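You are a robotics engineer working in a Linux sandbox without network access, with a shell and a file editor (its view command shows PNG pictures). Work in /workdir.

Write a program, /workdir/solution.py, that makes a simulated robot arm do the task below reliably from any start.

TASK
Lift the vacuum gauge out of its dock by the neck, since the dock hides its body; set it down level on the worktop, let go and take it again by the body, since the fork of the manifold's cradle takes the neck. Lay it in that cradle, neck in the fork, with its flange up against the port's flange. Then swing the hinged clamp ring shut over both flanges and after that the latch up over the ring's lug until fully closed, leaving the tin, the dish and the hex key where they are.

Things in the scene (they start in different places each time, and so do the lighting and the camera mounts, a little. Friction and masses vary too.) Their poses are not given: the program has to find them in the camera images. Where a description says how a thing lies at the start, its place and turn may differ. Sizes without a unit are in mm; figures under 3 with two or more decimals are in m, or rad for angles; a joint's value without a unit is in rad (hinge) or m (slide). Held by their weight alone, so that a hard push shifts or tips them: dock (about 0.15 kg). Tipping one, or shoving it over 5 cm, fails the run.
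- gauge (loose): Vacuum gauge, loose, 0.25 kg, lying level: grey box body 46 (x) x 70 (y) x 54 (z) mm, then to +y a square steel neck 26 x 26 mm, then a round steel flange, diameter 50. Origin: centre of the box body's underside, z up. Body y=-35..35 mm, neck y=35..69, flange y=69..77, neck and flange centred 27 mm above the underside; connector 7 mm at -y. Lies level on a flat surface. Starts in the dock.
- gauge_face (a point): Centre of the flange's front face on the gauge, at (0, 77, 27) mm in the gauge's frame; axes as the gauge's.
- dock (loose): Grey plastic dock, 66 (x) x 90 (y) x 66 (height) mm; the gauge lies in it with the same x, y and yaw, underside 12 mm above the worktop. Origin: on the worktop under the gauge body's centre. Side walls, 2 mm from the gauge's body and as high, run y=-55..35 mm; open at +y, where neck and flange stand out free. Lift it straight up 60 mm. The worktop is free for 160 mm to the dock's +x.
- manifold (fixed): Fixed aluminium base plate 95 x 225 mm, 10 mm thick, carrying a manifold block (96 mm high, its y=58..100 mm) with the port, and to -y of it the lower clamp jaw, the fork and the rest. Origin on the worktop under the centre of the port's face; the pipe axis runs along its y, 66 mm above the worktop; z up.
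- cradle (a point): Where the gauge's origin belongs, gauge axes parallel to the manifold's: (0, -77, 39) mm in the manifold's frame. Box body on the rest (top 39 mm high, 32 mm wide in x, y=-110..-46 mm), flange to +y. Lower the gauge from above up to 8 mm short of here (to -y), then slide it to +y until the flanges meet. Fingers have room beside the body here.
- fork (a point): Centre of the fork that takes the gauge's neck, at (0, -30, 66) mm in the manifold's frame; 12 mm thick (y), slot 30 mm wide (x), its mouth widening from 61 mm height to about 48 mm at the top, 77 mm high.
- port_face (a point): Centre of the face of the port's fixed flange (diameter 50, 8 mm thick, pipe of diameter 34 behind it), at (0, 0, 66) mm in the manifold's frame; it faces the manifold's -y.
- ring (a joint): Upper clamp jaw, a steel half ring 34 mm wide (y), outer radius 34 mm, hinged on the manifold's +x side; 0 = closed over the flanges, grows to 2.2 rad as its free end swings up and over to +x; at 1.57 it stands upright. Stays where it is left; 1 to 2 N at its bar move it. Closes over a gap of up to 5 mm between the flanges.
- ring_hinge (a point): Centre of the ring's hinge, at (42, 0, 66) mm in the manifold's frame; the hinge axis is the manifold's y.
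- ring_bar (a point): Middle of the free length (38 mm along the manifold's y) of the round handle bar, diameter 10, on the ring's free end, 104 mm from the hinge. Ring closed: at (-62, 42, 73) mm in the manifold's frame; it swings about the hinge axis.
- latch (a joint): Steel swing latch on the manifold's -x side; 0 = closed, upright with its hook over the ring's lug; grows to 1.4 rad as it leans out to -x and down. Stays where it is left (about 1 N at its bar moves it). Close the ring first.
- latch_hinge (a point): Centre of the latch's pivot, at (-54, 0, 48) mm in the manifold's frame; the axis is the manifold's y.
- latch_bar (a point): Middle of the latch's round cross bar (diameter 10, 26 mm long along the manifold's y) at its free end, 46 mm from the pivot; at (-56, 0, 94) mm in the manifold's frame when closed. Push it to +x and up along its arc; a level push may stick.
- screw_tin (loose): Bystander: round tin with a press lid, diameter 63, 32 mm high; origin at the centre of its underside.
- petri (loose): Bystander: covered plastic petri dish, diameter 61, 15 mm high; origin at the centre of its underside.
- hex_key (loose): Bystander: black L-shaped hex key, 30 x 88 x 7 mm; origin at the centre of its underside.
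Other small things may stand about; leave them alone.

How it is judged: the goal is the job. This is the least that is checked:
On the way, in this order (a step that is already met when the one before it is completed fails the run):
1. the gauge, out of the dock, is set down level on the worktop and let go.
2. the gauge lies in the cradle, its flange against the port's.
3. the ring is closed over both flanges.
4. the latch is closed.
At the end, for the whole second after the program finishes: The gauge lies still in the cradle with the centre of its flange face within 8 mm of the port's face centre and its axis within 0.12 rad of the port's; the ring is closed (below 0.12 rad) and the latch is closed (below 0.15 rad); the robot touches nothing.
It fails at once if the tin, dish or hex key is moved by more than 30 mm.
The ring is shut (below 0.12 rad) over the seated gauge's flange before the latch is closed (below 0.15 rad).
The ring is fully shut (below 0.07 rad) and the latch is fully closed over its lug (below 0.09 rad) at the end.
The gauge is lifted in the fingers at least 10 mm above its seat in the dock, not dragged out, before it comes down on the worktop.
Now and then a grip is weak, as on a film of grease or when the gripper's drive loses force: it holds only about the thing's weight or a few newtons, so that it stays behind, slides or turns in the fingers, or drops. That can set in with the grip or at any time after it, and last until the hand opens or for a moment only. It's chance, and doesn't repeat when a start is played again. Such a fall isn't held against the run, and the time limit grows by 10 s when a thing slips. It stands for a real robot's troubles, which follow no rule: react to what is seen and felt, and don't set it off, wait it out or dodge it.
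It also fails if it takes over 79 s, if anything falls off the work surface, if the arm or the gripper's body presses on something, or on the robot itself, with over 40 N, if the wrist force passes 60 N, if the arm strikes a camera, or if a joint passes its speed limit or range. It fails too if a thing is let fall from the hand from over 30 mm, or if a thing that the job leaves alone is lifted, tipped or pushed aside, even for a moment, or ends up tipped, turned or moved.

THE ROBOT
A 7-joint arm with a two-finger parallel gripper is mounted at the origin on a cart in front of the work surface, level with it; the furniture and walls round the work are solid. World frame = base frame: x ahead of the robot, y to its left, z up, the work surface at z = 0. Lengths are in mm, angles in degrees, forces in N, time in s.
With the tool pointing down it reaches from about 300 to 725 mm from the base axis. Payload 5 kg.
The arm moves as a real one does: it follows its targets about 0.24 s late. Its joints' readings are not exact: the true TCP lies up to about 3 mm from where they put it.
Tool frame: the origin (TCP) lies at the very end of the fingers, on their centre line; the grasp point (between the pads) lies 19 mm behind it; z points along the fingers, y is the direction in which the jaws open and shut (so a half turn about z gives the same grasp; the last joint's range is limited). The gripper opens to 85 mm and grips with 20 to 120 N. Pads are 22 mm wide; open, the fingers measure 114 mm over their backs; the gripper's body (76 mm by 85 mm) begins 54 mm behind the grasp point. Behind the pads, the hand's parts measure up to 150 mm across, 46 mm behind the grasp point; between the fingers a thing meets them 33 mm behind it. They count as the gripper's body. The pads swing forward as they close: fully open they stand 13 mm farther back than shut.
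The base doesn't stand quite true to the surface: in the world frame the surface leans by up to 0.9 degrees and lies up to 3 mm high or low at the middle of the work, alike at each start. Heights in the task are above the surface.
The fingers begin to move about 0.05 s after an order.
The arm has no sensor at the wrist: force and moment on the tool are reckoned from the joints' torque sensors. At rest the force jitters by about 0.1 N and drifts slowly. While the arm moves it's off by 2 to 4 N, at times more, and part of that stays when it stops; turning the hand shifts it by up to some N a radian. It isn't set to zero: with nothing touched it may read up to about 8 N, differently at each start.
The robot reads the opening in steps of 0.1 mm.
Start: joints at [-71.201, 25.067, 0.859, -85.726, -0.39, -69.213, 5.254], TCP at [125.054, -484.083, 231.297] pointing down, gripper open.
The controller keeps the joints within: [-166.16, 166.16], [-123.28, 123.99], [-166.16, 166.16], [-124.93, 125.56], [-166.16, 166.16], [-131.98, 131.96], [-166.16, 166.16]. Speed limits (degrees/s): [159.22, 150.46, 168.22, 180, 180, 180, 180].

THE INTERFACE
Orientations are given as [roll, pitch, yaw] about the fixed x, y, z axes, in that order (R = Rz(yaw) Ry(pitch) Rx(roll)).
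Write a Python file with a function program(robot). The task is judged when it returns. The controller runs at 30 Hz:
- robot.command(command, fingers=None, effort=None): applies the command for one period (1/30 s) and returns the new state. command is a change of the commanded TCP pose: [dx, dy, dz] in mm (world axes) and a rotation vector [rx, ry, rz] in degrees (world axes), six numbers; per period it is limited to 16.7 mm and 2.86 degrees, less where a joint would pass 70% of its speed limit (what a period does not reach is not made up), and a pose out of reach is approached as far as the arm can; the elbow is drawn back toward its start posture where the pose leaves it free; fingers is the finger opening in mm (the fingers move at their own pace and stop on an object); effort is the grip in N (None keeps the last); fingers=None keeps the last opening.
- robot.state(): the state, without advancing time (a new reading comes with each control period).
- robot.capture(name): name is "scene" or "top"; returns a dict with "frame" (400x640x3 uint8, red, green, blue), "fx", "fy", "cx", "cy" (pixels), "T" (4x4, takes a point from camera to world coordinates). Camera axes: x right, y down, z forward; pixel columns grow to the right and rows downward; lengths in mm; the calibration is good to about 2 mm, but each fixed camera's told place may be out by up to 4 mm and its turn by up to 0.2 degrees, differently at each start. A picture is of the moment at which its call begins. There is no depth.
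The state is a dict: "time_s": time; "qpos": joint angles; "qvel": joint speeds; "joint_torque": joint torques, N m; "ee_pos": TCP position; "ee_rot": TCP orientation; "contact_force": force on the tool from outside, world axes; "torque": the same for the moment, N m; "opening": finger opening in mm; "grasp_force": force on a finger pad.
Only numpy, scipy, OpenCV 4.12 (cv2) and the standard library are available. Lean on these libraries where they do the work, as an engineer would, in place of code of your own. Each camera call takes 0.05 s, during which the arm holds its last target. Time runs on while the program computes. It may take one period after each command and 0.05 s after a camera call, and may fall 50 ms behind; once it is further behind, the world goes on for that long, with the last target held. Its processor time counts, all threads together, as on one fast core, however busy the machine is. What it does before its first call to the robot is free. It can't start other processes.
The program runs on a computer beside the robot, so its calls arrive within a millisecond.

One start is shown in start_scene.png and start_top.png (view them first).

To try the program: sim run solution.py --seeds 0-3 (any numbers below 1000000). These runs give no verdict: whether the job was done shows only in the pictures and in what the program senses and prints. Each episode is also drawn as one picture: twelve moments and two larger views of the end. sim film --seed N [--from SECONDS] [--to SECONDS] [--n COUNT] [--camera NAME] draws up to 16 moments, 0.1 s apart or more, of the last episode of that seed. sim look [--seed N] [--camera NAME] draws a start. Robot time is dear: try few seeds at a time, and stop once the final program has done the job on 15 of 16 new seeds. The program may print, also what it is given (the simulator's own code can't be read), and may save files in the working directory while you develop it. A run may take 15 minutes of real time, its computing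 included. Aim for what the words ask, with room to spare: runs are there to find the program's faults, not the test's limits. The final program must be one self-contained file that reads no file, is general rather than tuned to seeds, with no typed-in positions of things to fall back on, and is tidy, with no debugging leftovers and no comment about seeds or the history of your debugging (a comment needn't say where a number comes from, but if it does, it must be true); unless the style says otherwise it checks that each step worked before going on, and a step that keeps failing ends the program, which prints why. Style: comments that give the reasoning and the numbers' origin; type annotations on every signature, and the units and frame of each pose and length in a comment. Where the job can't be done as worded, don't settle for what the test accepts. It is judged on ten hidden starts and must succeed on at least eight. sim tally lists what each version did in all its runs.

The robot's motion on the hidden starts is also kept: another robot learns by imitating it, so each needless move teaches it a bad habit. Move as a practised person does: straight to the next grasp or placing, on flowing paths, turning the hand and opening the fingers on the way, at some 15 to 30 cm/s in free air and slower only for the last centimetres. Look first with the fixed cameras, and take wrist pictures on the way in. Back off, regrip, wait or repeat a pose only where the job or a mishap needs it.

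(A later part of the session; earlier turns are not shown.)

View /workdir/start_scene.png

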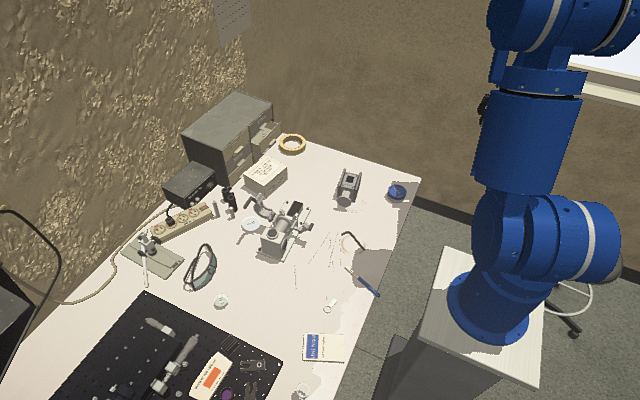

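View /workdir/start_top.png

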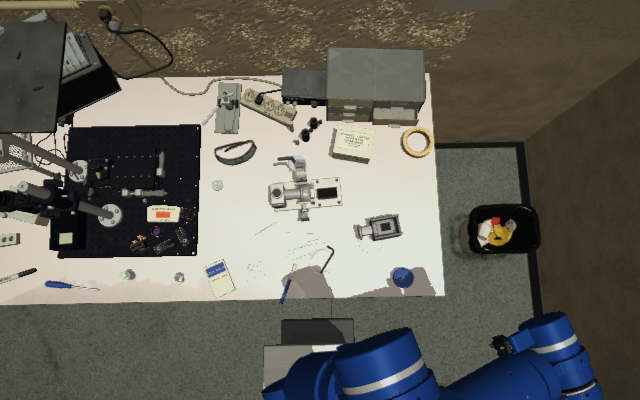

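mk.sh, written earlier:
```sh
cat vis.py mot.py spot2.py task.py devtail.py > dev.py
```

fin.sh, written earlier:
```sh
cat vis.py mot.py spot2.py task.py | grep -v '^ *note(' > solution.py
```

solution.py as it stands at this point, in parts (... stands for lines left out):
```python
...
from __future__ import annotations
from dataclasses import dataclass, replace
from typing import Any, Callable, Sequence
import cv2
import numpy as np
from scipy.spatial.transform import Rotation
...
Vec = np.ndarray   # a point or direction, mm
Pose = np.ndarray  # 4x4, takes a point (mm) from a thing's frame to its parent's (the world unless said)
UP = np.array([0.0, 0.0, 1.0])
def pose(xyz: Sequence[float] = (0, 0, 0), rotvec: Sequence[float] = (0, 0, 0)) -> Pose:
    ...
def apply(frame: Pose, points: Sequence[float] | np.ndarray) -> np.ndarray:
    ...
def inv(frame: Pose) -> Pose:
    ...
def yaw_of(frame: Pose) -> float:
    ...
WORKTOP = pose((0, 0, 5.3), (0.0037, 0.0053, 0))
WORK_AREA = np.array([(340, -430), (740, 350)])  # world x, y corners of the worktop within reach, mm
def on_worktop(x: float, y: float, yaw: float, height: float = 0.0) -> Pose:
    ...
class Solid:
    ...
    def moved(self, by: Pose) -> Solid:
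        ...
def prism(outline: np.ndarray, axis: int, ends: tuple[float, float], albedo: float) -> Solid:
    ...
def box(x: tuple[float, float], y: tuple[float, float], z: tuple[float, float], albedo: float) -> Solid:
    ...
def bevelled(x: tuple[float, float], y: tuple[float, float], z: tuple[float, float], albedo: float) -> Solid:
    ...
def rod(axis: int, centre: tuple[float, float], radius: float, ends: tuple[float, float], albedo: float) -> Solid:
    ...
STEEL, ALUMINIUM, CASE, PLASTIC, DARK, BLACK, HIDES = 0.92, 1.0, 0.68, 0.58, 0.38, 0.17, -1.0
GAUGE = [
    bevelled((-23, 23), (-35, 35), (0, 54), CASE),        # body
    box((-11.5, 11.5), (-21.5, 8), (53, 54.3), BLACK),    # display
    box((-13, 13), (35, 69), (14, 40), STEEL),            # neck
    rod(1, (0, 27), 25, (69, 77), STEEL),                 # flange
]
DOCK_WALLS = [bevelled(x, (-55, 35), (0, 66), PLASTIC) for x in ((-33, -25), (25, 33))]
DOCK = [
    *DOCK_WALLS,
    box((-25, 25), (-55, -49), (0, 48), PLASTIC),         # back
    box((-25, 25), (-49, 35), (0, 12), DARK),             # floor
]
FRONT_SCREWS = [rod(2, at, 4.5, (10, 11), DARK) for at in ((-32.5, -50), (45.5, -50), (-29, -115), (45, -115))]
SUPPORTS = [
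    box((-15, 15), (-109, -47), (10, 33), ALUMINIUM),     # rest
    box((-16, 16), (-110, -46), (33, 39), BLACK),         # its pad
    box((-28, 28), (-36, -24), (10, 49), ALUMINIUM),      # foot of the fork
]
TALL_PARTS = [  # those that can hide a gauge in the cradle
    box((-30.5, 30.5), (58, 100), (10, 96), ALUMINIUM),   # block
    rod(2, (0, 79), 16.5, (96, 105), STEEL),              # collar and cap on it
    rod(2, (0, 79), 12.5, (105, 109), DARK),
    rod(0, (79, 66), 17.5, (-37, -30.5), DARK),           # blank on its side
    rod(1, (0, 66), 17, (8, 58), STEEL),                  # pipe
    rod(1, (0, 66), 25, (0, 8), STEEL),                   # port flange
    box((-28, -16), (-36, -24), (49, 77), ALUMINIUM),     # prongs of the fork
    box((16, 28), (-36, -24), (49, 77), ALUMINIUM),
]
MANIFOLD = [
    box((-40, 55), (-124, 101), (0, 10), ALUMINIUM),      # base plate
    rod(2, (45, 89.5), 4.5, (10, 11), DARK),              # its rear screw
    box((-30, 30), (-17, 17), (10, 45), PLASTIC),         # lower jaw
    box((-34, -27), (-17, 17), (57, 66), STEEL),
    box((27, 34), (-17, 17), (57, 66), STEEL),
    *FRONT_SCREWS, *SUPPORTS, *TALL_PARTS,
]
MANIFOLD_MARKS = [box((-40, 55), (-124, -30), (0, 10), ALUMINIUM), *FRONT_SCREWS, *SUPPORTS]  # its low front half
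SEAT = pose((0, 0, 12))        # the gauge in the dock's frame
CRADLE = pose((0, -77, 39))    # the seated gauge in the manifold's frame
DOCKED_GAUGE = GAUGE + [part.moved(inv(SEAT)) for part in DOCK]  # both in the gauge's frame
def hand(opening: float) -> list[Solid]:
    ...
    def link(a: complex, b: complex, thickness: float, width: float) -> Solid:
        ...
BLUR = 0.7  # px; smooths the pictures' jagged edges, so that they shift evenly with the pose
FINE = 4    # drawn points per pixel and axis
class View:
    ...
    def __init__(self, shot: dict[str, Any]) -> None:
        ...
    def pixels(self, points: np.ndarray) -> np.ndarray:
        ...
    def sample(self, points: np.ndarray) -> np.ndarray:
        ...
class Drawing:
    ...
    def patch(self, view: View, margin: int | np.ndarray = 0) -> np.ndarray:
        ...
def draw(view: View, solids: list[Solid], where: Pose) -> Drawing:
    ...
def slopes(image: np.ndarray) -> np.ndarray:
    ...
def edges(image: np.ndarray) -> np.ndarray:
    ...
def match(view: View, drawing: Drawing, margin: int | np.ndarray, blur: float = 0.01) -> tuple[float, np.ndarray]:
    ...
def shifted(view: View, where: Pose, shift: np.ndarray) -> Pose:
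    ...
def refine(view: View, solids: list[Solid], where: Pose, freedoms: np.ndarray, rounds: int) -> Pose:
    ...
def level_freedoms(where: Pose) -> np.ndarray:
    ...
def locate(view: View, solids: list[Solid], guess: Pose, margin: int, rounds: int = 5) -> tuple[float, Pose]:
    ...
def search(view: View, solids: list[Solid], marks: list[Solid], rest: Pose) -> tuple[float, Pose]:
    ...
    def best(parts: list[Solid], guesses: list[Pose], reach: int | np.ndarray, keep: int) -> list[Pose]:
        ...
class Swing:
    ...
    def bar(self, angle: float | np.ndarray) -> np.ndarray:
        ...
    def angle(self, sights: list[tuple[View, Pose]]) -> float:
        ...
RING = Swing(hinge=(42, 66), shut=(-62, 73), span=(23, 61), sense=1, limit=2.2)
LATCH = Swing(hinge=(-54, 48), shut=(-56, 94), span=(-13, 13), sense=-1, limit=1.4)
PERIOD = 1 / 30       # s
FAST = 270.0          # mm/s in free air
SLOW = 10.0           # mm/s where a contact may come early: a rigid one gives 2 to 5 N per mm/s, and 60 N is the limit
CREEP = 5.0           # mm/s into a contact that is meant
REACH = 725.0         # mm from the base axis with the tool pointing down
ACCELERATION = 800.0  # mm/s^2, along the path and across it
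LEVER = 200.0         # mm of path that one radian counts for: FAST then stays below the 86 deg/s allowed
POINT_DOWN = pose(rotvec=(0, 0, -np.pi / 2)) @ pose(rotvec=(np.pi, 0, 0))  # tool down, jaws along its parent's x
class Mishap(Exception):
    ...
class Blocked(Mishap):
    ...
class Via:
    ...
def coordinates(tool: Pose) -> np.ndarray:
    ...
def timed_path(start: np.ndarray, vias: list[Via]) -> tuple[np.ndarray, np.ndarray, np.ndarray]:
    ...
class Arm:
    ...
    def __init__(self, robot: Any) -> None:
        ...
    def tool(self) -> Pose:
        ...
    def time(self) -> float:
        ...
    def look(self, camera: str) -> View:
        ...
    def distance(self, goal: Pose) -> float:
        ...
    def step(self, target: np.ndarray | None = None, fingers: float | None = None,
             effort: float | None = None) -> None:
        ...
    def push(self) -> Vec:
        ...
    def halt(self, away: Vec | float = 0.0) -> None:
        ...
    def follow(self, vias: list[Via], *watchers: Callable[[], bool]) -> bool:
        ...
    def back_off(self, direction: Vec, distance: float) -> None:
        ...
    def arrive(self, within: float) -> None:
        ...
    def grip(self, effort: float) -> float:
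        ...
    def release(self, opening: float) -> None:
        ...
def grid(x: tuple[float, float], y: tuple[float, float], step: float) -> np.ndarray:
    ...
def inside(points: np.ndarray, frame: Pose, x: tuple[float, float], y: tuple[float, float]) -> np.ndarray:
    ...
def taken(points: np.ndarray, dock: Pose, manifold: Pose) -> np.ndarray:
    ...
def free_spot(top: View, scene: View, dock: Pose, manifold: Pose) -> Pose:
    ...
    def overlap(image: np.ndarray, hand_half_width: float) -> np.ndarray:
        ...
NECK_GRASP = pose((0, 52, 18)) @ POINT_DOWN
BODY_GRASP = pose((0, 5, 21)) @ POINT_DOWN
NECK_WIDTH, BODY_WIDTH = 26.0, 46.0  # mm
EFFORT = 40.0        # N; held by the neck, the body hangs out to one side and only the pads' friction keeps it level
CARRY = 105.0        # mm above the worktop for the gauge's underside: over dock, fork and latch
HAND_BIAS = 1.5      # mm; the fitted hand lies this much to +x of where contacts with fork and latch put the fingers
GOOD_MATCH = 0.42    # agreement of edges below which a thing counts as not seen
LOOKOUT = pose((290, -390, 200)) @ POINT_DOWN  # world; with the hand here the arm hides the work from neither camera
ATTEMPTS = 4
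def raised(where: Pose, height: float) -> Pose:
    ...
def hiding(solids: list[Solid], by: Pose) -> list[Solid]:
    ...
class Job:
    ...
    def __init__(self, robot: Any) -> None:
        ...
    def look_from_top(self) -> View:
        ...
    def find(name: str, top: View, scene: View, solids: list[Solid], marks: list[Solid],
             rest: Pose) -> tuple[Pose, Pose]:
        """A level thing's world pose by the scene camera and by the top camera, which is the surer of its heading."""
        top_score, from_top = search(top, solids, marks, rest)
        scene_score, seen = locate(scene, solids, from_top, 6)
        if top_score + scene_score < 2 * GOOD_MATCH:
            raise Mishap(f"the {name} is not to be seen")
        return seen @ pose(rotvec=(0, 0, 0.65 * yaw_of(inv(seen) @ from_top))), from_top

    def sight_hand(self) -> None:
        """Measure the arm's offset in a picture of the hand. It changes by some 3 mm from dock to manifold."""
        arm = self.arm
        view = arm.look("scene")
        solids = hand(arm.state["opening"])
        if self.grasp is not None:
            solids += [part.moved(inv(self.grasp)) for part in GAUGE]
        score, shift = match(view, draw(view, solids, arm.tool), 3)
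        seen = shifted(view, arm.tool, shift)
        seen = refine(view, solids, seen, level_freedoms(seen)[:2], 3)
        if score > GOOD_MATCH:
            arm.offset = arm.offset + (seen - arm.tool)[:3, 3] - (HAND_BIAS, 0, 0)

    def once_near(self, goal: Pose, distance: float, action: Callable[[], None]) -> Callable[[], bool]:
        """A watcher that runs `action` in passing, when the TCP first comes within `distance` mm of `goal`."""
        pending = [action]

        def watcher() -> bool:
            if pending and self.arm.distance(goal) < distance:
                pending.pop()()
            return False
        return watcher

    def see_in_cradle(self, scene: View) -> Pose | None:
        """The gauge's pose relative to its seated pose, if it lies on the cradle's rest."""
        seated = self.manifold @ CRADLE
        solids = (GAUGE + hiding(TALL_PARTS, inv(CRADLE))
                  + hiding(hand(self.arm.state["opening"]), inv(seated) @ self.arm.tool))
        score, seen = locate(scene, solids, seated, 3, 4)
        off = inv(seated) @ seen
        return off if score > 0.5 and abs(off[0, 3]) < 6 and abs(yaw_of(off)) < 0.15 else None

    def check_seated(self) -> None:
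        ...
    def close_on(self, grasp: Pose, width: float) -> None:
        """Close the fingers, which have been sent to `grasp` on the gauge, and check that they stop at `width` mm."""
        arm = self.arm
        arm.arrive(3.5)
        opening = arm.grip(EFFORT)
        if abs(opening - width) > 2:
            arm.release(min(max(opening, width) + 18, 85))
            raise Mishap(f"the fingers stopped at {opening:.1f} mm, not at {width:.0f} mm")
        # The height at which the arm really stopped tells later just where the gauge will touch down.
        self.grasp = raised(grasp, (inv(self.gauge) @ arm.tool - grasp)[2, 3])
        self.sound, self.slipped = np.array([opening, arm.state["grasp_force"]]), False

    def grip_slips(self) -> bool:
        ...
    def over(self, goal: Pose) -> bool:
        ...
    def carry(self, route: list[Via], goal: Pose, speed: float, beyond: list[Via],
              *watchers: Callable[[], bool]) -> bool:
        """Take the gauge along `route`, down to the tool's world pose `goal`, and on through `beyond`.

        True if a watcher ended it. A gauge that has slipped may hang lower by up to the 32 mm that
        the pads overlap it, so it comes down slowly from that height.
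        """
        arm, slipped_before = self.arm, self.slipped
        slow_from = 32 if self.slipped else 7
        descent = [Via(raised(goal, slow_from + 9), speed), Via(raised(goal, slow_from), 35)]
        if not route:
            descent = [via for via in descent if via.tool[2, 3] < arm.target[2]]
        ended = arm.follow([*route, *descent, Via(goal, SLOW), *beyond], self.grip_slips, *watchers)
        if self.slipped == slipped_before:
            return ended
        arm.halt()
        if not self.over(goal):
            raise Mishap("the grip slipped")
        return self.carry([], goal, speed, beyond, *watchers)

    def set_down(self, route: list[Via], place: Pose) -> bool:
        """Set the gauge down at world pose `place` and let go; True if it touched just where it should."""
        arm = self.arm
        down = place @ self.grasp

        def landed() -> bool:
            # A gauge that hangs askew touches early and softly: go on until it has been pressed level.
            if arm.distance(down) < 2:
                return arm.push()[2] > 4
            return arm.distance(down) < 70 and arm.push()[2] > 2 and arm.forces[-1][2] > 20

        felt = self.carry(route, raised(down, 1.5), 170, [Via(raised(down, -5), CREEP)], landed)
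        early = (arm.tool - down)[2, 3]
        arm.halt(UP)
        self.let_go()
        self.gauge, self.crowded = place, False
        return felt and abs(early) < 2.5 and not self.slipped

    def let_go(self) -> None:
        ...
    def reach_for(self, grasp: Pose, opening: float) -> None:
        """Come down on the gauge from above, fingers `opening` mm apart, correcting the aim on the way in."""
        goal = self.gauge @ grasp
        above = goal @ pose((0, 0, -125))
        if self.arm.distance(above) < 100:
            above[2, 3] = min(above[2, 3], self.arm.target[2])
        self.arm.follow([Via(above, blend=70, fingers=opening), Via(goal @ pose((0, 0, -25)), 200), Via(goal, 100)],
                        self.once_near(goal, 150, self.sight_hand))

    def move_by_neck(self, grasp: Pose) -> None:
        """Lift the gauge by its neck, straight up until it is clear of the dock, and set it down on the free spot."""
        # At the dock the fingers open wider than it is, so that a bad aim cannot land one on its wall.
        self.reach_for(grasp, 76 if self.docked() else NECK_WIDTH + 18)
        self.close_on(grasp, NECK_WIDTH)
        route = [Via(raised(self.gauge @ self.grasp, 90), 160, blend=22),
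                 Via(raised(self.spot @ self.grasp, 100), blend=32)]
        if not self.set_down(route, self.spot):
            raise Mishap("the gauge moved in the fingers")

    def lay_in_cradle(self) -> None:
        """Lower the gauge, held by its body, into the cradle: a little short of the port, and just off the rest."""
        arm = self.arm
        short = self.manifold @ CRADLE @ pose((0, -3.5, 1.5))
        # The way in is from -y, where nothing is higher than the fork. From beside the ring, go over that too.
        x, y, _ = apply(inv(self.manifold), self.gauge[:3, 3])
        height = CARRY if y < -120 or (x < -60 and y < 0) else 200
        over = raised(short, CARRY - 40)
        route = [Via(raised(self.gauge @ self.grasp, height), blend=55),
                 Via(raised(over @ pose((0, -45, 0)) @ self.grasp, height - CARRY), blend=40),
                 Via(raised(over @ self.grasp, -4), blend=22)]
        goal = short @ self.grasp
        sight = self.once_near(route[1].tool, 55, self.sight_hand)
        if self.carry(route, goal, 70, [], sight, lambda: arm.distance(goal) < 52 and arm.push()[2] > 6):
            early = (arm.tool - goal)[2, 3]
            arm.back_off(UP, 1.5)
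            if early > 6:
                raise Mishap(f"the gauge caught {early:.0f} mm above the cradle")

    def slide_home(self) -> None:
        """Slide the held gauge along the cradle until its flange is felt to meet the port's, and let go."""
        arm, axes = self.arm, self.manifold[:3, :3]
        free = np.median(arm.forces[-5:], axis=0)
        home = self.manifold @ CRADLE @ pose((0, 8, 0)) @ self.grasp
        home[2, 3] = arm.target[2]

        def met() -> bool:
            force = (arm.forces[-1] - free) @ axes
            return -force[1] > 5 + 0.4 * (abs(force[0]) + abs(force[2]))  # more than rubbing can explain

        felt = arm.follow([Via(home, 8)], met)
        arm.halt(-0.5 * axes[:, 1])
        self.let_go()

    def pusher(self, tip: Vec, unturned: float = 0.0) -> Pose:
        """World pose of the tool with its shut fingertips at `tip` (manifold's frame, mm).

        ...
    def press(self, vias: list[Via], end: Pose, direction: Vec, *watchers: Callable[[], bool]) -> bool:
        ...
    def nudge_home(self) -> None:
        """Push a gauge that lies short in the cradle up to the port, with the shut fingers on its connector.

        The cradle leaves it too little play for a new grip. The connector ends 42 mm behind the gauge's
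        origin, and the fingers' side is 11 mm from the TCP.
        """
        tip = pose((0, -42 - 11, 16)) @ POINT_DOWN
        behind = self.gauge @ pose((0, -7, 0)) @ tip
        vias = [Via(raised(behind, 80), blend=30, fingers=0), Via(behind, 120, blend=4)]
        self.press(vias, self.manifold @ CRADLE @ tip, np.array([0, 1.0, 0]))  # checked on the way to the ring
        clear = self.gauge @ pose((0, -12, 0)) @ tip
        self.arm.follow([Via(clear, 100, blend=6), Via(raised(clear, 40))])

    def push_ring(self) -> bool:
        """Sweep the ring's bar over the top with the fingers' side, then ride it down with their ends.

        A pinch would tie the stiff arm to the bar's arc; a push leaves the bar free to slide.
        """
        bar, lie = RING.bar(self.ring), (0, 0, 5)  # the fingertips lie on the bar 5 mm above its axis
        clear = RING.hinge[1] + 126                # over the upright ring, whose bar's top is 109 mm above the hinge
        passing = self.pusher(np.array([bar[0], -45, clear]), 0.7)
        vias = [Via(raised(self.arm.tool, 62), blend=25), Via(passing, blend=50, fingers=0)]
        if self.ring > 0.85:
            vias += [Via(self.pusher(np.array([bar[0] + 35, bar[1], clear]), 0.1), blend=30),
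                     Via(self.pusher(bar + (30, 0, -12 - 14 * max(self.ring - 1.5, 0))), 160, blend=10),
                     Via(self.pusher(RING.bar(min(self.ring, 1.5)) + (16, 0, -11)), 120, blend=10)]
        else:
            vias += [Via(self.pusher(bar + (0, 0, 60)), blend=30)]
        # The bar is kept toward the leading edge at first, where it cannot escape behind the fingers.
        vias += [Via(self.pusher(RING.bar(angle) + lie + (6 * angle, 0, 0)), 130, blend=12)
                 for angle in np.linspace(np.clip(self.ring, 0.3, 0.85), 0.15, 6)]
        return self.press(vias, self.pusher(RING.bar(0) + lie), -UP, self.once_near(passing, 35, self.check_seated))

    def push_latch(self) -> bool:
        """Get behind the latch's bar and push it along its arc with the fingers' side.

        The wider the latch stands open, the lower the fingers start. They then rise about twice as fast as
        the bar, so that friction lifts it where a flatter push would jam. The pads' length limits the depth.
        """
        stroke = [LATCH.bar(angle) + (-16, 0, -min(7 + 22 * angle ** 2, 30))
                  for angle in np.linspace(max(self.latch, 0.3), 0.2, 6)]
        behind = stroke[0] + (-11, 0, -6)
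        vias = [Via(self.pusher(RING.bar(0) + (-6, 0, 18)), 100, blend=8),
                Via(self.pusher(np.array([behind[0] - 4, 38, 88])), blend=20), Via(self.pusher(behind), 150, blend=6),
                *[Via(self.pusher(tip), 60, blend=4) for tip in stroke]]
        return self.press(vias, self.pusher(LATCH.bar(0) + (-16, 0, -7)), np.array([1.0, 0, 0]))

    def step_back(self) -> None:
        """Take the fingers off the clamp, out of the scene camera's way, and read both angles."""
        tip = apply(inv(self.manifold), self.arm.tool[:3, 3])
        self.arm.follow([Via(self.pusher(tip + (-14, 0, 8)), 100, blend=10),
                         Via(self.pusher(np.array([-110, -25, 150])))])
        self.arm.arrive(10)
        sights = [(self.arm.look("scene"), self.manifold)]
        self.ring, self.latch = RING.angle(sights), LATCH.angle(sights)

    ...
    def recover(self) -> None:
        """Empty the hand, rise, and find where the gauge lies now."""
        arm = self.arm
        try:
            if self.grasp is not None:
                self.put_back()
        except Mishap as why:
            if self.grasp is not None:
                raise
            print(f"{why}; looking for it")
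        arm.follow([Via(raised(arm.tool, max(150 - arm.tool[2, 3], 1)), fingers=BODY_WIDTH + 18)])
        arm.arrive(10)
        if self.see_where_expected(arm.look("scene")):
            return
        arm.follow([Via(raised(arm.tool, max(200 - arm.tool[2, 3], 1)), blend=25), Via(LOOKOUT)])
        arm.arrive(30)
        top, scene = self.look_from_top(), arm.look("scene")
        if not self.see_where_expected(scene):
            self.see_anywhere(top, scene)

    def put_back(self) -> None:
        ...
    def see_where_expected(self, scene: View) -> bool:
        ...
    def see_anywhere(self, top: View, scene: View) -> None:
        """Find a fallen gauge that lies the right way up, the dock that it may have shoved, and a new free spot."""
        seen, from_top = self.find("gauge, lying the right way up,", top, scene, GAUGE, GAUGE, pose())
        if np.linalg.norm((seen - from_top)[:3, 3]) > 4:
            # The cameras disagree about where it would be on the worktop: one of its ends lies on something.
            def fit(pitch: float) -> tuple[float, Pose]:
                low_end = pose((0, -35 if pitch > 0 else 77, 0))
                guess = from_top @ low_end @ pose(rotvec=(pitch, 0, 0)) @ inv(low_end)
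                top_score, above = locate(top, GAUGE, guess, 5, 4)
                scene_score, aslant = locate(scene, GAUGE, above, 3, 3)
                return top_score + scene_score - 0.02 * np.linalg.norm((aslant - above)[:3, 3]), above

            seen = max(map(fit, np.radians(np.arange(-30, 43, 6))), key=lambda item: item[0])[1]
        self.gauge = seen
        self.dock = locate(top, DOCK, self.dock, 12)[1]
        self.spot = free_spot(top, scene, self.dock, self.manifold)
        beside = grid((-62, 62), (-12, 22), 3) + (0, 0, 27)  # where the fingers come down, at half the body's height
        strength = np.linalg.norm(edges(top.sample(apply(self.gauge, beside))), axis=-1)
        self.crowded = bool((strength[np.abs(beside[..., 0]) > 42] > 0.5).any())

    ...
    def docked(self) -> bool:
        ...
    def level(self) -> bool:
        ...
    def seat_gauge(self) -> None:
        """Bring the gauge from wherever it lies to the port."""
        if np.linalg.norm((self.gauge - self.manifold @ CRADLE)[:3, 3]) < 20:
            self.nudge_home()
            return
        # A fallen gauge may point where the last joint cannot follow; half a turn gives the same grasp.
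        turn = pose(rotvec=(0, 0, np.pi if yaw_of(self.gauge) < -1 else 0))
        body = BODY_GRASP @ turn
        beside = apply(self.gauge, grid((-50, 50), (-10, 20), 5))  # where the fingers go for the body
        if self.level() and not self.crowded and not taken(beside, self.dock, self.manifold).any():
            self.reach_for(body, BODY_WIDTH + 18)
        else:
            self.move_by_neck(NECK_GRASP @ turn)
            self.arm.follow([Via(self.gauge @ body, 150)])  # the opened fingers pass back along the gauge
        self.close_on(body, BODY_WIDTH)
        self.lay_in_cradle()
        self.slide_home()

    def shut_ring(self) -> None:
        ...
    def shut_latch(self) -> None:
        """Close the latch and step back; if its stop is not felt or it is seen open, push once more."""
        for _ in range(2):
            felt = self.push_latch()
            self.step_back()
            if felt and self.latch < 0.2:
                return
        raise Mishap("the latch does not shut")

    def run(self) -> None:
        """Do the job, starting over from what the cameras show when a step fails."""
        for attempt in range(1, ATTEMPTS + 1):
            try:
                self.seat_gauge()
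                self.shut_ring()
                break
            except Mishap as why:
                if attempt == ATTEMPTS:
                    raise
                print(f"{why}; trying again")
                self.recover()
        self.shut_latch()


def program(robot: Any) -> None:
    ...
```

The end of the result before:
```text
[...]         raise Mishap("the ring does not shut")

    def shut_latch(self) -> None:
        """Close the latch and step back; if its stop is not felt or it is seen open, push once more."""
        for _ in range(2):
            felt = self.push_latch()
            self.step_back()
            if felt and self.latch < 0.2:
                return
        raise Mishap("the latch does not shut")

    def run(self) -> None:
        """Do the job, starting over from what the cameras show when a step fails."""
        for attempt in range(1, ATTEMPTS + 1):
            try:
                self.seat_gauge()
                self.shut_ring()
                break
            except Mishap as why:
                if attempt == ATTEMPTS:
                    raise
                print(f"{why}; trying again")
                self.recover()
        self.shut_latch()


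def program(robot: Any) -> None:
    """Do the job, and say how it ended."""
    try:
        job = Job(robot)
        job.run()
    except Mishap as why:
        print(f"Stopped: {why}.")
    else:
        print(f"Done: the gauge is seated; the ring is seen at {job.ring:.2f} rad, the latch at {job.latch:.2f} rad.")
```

```bash
cd /workdir; python3 - <<'E'
def sub(f,a,b):
    s=open(f).read(); assert s.count(a)==1,(f,a,s.count(a)); open(f,'w').write(s.replace(a,b))
T='task.py'
sub(T,'''        felt = arm.follow([Via(home, 8)], met)
        note("seat", felt=felt,''','''        arm.follow([Via(home, 8)], met)
        note("seat",''')
sub(T,'''        """Slide the held gauge along the cradle until its flange is felt to meet the port's, and let go."""
        arm, axes = self.arm, self.manifold[:3, :3]
        free = np.median(arm.forces[-5:], axis=0)
        home = self.manifold @ CRADLE @ pose((0, 8, 0)) @ self.grasp
''','''        """Slide the held gauge along the cradle until its flange is felt to meet the port's, and let go.

        The hand hides the gauge here, so the gap is checked in a picture on the way to the ring.
        """
        arm, axes = self.arm, self.manifold[:3, :3]
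        free = np.median(arm.forces[-5:], axis=0)                     # N, world axes: the reading's present error
        home = self.manifold @ CRADLE @ pose((0, 8, 0)) @ self.grasp  # world; 8 mm beyond, in case the aim is short
''')
sub(T,'''        """Measure the arm's offset in a picture''','''        """Measure the arm's offset in a picture''')
sub(T,'''        return seen @ pose(rotvec=(0, 0, 0.65 *''','''        # The first pose's heading is a mean of the two, weighted about 2 to 1 for the top camera.
        return seen @ pose(rotvec=(0, 0, 0.65 *''')
sub(T,'''        """A level thing's world pose by the scene camera and by the top camera, which is the surer of its heading."""
''','''        """A level thing's world pose by the scene camera and by the top camera; `rest` is as in `search`."""
''')
sub(T,'''# The first pose's heading is a mean of the two, weighted about 2 to 1 for the top camera.''','''# The top camera is the surer of the heading, so it gets about two thirds of the say in the first pose's.''')
sub(T,'''        """The gauge's pose relative to its seated pose, if it lies on the cradle's rest."""''','''        """The gauge's pose in the frame of its seated pose, if it lies on the cradle's rest."""''')
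sub(T,'''        """Close the fingers, which have been sent to `grasp` on the gauge, and check that they stop at `width` mm."""''','''        """Close the fingers, sent to `grasp` in the gauge's frame, and check that they stop at `width` mm."""''')
sub(T,'''        the pads overlap it, so it comes down slowly from that height.
''','''        the pads overlap it, so it comes down slowly from that height. `speed` (mm/s) holds above that.
''')
sub(T,'''        down = place @ self.grasp

        def landed() -> bool:
            # A gauge that hangs askew touches early and softly: go on until it has been pressed level.
''','''        down = place @ self.grasp  # the tool's world pose at touch-down

        def landed() -> bool:
            """Watcher. A gauge that hangs askew touches early and softly: go on until it has been pressed level."""
''')
sub(T,'''        early = (arm.tool - down)[2, 3]
''','''        early = (arm.tool - down)[2, 3]  # mm
''')
sub(T,'''        """Come down on the gauge from above, fingers `opening` mm apart, correcting the aim on the way in."""
        goal = self.gauge @ grasp
        above = goal @ pose((0, 0, -125))
''','''        """Come down to `grasp` (gauge's frame), fingers `opening` mm apart, correcting the aim on the way in."""
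        goal = self.gauge @ grasp
        above = goal @ pose((0, 0, -125))  # world; with the 70 mm bend, the last 55 mm are straight
''')
sub(T,'''        """Lift the gauge by its neck, straight up until it is clear of the dock, and set it down on the free spot."""
''','''        """Take the gauge at `grasp` (its frame) on the neck, lift it, and set it down on the free spot."""
''')
sub(T,'''        route = [Via(raised(self.gauge @ self.grasp, 90), 160, blend=22),''','''        # 90 mm less the bend's 22 leaves more than the 60 mm straight up that the dock asks for.
        route = [Via(raised(self.gauge @ self.grasp, 90), 160, blend=22),''')
sub(T,'''        short = self.manifold @ CRADLE @ pose((0, -3.5, 1.5))
''','''        # The gauge's world pose: mid-way in the 8 mm that it may be short, and clear of the rest's friction.
        short = self.manifold @ CRADLE @ pose((0, -3.5, 1.5))
''')
sub(T,'''        x, y, _ = apply(inv(self.manifold), self.gauge[:3, 3])
        height = CARRY if y < -120 or (x < -60 and y < 0) else 200
        over = raised(short, CARRY - 40)
''','''        x, y, _ = apply(inv(self.manifold), self.gauge[:3, 3])        # mm, manifold's frame
        height = CARRY if y < -120 or (x < -60 and y < 0) else 200  # mm; the upright ring's top is at 175
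        over = raised(short, CARRY - 40)                            # world; `short` is 40 mm up already
'''.replace("3])        # mm","3])      # mm"))
sub(T,'''        def met() -> bool:
            force''','''        def met() -> bool:
            """Watcher: whether the force (N, manifold's axes) against the slide is more than rubbing explains."""
            force''')
sub(T,'''  # more than rubbing can explain''','')
sub(T,'''        tip = pose((0, -42 - 11, 16)) @ POINT_DOWN
''','''        tip = pose((0, -42 - 11, 16)) @ POINT_DOWN  # the tool in the gauge's frame
''')
sub(T,'''        A pinch would tie the stiff arm to the bar's arc; a push leaves the bar free to slide.
''','''        A pinch would tie the stiff arm to the bar's arc; a push leaves the bar free to slide. Points are
        in mm in the manifold's frame: 16 from the bar's axis is the fingers' 11 and the bar's radius.
        True if the ring's stop is felt.
''')
sub(T,'''        if self.ring > 0.85:
''','''        if self.ring > 0.85:  # too steep to press down from above: get behind the bar, and lower the wider it stands
''')
sub(T,'''the bar, so that friction lifts it where a flatter push would jam. The pads' length limits the depth.
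''','''the bar, so that friction lifts it where a flatter push would jam. The pads' length limits the depth.
        Points are in mm in the manifold's frame, as for the ring. True if the latch's stop is felt.
''')
sub(T,'''        tip = apply(inv(self.manifold), self.arm.tool[:3, 3])
''','''        tip = apply(inv(self.manifold), self.arm.tool[:3, 3])  # mm, manifold's frame, like the points below
''')
sub(T,'''        """Empty the hand, rise, and find where the gauge lies now."""
''','''        """Empty the hand, rise to z = 150 mm and look for the gauge; failing that, look again from LOOKOUT."""
''')
sub(T,'''            def fit(pitch: float) -> tuple[float, Pose]:
                low_end = pose((0, -35 if pitch > 0 else 77, 0))
''','''            def fit(pitch: float) -> tuple[float, Pose]:
                """Merit and world pose of the gauge with its flange end raised by `pitch` rad."""
                low_end = pose((0, -35 if pitch > 0 else 77, 0))  # gauge's frame
''')
sub(T,'''        beside = grid((-62, 62), (-12, 22), 3) + (0, 0, 27)  # where the fingers come down, at half the body's height
''','''        # Where the fingers come down (mm, gauge's frame), at half the body's height.
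        beside = grid((-62, 62), (-12, 22), 3) + (0, 0, 27)
''')
sub(T,'''# where the fingers go for the body''','''# world points that the fingers need''')
sub(T,'''            if felt and self.latch < 0.2:
                return
        raise Mishap("the latch does not shut")''','''            if felt and self.latch < 0.2:  # rad; the picture is the coarser witness
                return
        raise Mishap("the latch does not shut")''')
sub(T,'''        self.shut_latch()
''','''        self.shut_latch()
        if self.ring > 0.12:
            raise Mishap(f"the ring is seen {self.ring:.2f} rad open beside the closed latch")
''')
sub(T,'''        def watcher() -> bool:
''','''        def watcher() -> bool:
            """Never ends the path."""
''')
E
sh fin.sh; sh mk.sh; awk 'length>120{print FILENAME": "FNR}' solution.py; python3 -m pyflakes solution.py; grep -n "note\|seed" solution.py; sim run solution.py --seeds 100-107 | grep -v "^ *printed"
```

```text
seed 100: ran (23.02 s, 0.85 s of it while the program computed)
  peaks (forces smoothed over 0.04 s; joint_speed as a share of its limit): {'wrist_N': 12.75, 'joint_speed': 0.3}
    Done: the gauge is seated; the ring is seen at -0.05 rad, the latch at 0.08 rad.
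seed 101: ran (23.34 s, 0.78 s of it while the program computed)
  peaks (forces smoothed over 0.04 s; joint_speed as a share of its limit): {'wrist_N': 11.59, 'joint_speed': 0.33}
    Done: the gauge is seated; the ring is seen at -0.01 rad, the latch at 0.02 rad.
seed 102: ran (30.48 s, 0.83 s of it while the program computed)
  peaks (forces smoothed over 0.04 s; joint_speed as a share of its limit): {'wrist_N': 19.67, 'joint_speed': 0.32}
    Stopped: the latch does not shut.
seed 103: ran (23.67 s, 0.78 s of it while the program computed)
  peaks (forces smoothed over 0.04 s; joint_speed as a share of its limit): {'wrist_N': 15.4, 'joint_speed': 0.34}
    Done: the gauge is seated; the ring is seen at -0.01 rad, the latch at 0.04 rad.
seed 104: ran (23.27 s, 0.78 s of it while the program computed)
  peaks (forces smoothed over 0.04 s; joint_speed as a share of its limit): {'wrist_N': 13.85, 'joint_speed': 0.33}
    Done: the gauge is seated; the ring is seen at 0.01 rad, the latch at 0.01 rad.
seed 105: ran (23.67 s, 0.74 s of it while the program computed)
  peaks (forces smoothed over 0.04 s; joint_speed as a share of its limit): {'wrist_N': 20.02, 'joint_speed': 0.34}
    Done: the gauge is seated; the ring is seen at -0.03 rad, the latch at 0.04 rad.
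seed 106: ran (23.67 s, 0.74 s of it while the program computed)
  peaks (forces smoothed over 0.04 s; joint_speed as a share of its limit): {'wrist_N': 13.37, 'joint_speed': 0.3}
    Done: the gauge is seated; the ring is seen at -0.00 rad, the latch at 0.01 rad.
seed 107: ran (22.87 s, 0.8 s of it while the program computed)
  peaks (forces smoothed over 0.04 s; joint_speed as a share of its limit): {'wrist_N': 12.19, 'joint_speed': 0.33}
    Done: the gauge is seated; the ring is seen at -0.01 rad, the latch at 0.01 rad.
seed 100 drawn, picture: /workdir/pics/film_102_100.png
seed 101 drawn, picture: /workdir/pics/film_102_101.png
seed 102 drawn, picture: /workdir/pics/film_102_102.png
seed 103 drawn, picture: /workdir/pics/film_102_103.png
seed 104 drawn, picture: /workdir/pics/film_102_104.png
seed 105 drawn, picture: /workdir/pics/film_102_105.png
seed 106 drawn, picture: /workdir/pics/film_102_106.png
seed 107 drawn, picture: /workdir/pics/film_102_107.png
8 run
```

View /workdir/pics/film_102_102.png

```bash
cd /workdir; sim run dev.py --seeds 102 | grep -v "^ *printed"; sim run dev.py --seeds 100 | grep -v "^ *printed"
```

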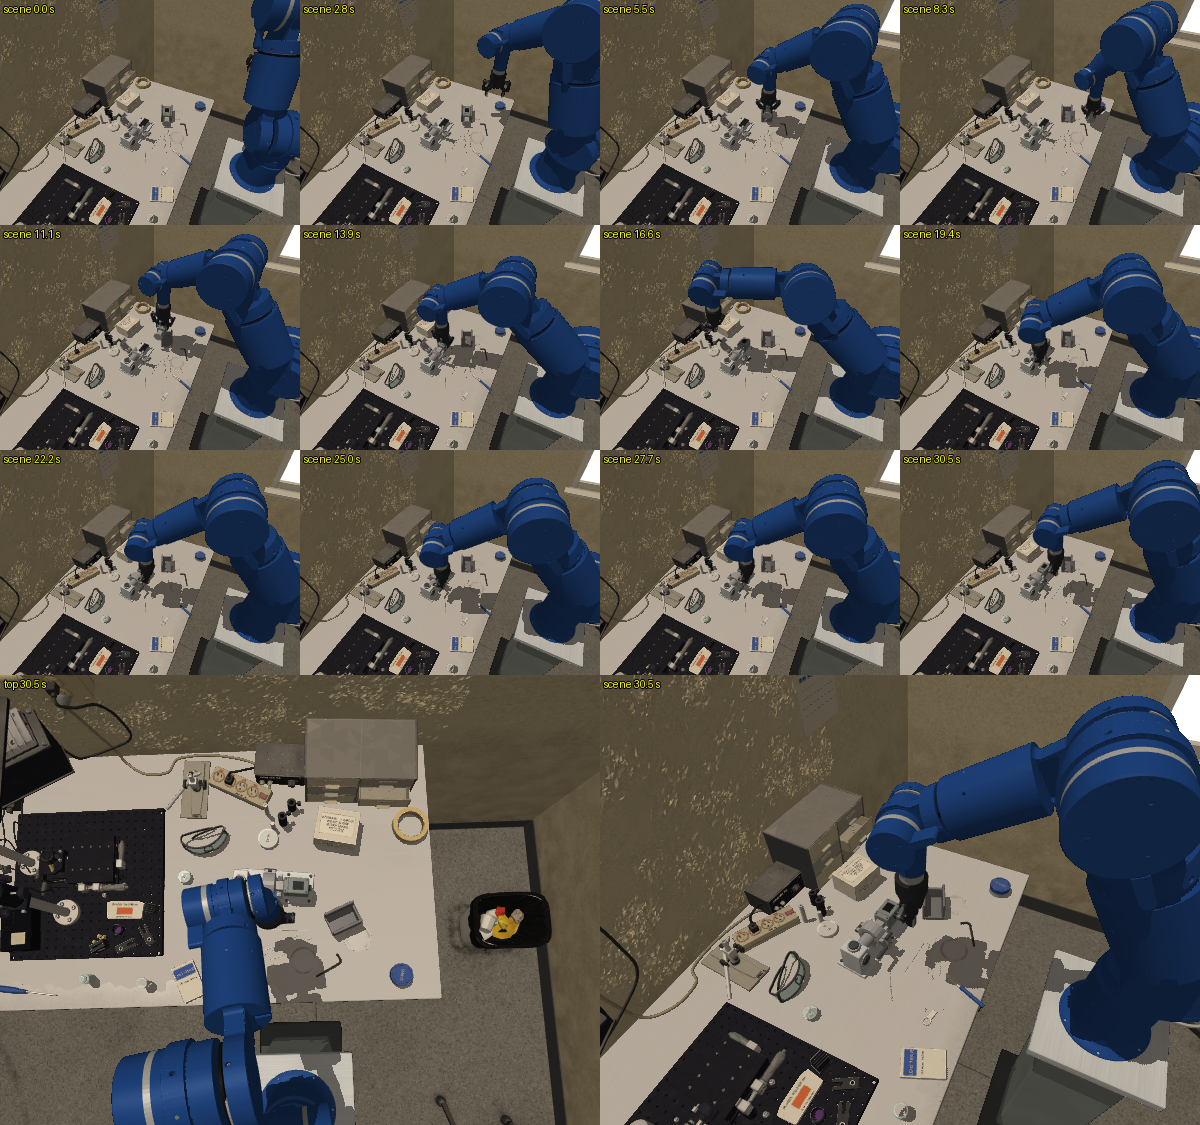

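```text
seed 102: ran (30.45 s, 0.77 s of it while the program computed)
  peaks (forces smoothed over 0.04 s; joint_speed as a share of its limit): {'wrist_N': 19.58, 'joint_speed': 0.32}
    log/r16738_590.pkl
    0.55 find s=[0.66, 0.66]
    0.87 find s=[0.82, 0.81]
    0.87 init m=[619.5, 61.7, 2.2, 0.2, 0.3, -5.8] g=[518.4, -134.0, 14.1, 0.2, 0.3, 22.3] off=[-3.31, 0.32, 0.02] ring=1.96 latch=0.72 spot=[401.1, -227.5, 2.5, 0.2, 0.3, 22.3]
    3.15 hand s=0.74 d=[-0.67, 1.8]
    4.65 grip w=25.06
    8.18 touch felt=1.0 early=-0.97
    9.52 grip w=45.56
    11.23 hand s=0.73 d=[-0.43, -0.74]
    14.43 seat d=[-0.4, 2.4, 0.5, -0.2, 0.1, -0.2] f=[-0.5, -7.4, -1.16]
    15.92 cradle s=0.79 d=[0.5, 1.3, -0.0, -0.0, 0.0, 1.0]
    19.85 press felt=1.0 past=0.28
    22.72 press felt=1.0 past=1.0
    23.63 angles ring=-0.03 latch=1.31
    28.23 press felt=1.0 past=0.98
    29.15 angles ring=-0.03 latch=1.31
    Stopped: the latch does not shut.
seed 102 drawn, picture: /workdir/pics/film_103_102.png
1 run
seed 100: ran (22.98 s, 0.75 s of it while the program computed)
  peaks (forces smoothed over 0.04 s; joint_speed as a share of its limit): {'wrist_N': 12.82, 'joint_speed': 0.3}
    log/r16767_595.pkl
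    0.53 find s=[0.71, 0.73]
    0.85 find s=[0.9, 0.68]
    0.85 init m=[557.4, 46.4, 2.5, 0.2, 0.3, -12.1] g=[434.9, -334.4, 13.7, 0.2, 0.3, 5.3] off=[0.24, 1.08, 0.0] ring=2.04 latch=0.64 spot=[519.5, -272.4, 1.5, 0.2, 0.3, 5.3]
    2.50 hand s=0.73 d=[-3.95, -6.06]
    3.97 grip w=25.06
    7.23 touch felt=1.0 early=0.01
    8.53 grip w=45.43
    9.95 hand s=0.75 d=[0.9, -3.86]
    12.65 seat d=[0.1, -1.7, 1.7, -0.1, 0.0, -0.2] f=[-1.09, -6.01, 0.53]
    14.17 cradle s=0.82 d=[-0.1, 1.0, -0.0, -0.0, 0.0, 0.5]
    18.07 press felt=1.0 past=0.32
    20.80 press felt=1.0 past=1.19
    21.68 angles ring=-0.05 latch=0.08
    Done: the gauge is seated; the ring is seen at -0.05 rad, the latch at 0.08 rad.
seed 100 drawn, picture: /workdir/pics/film_104_100.png
1 run
```

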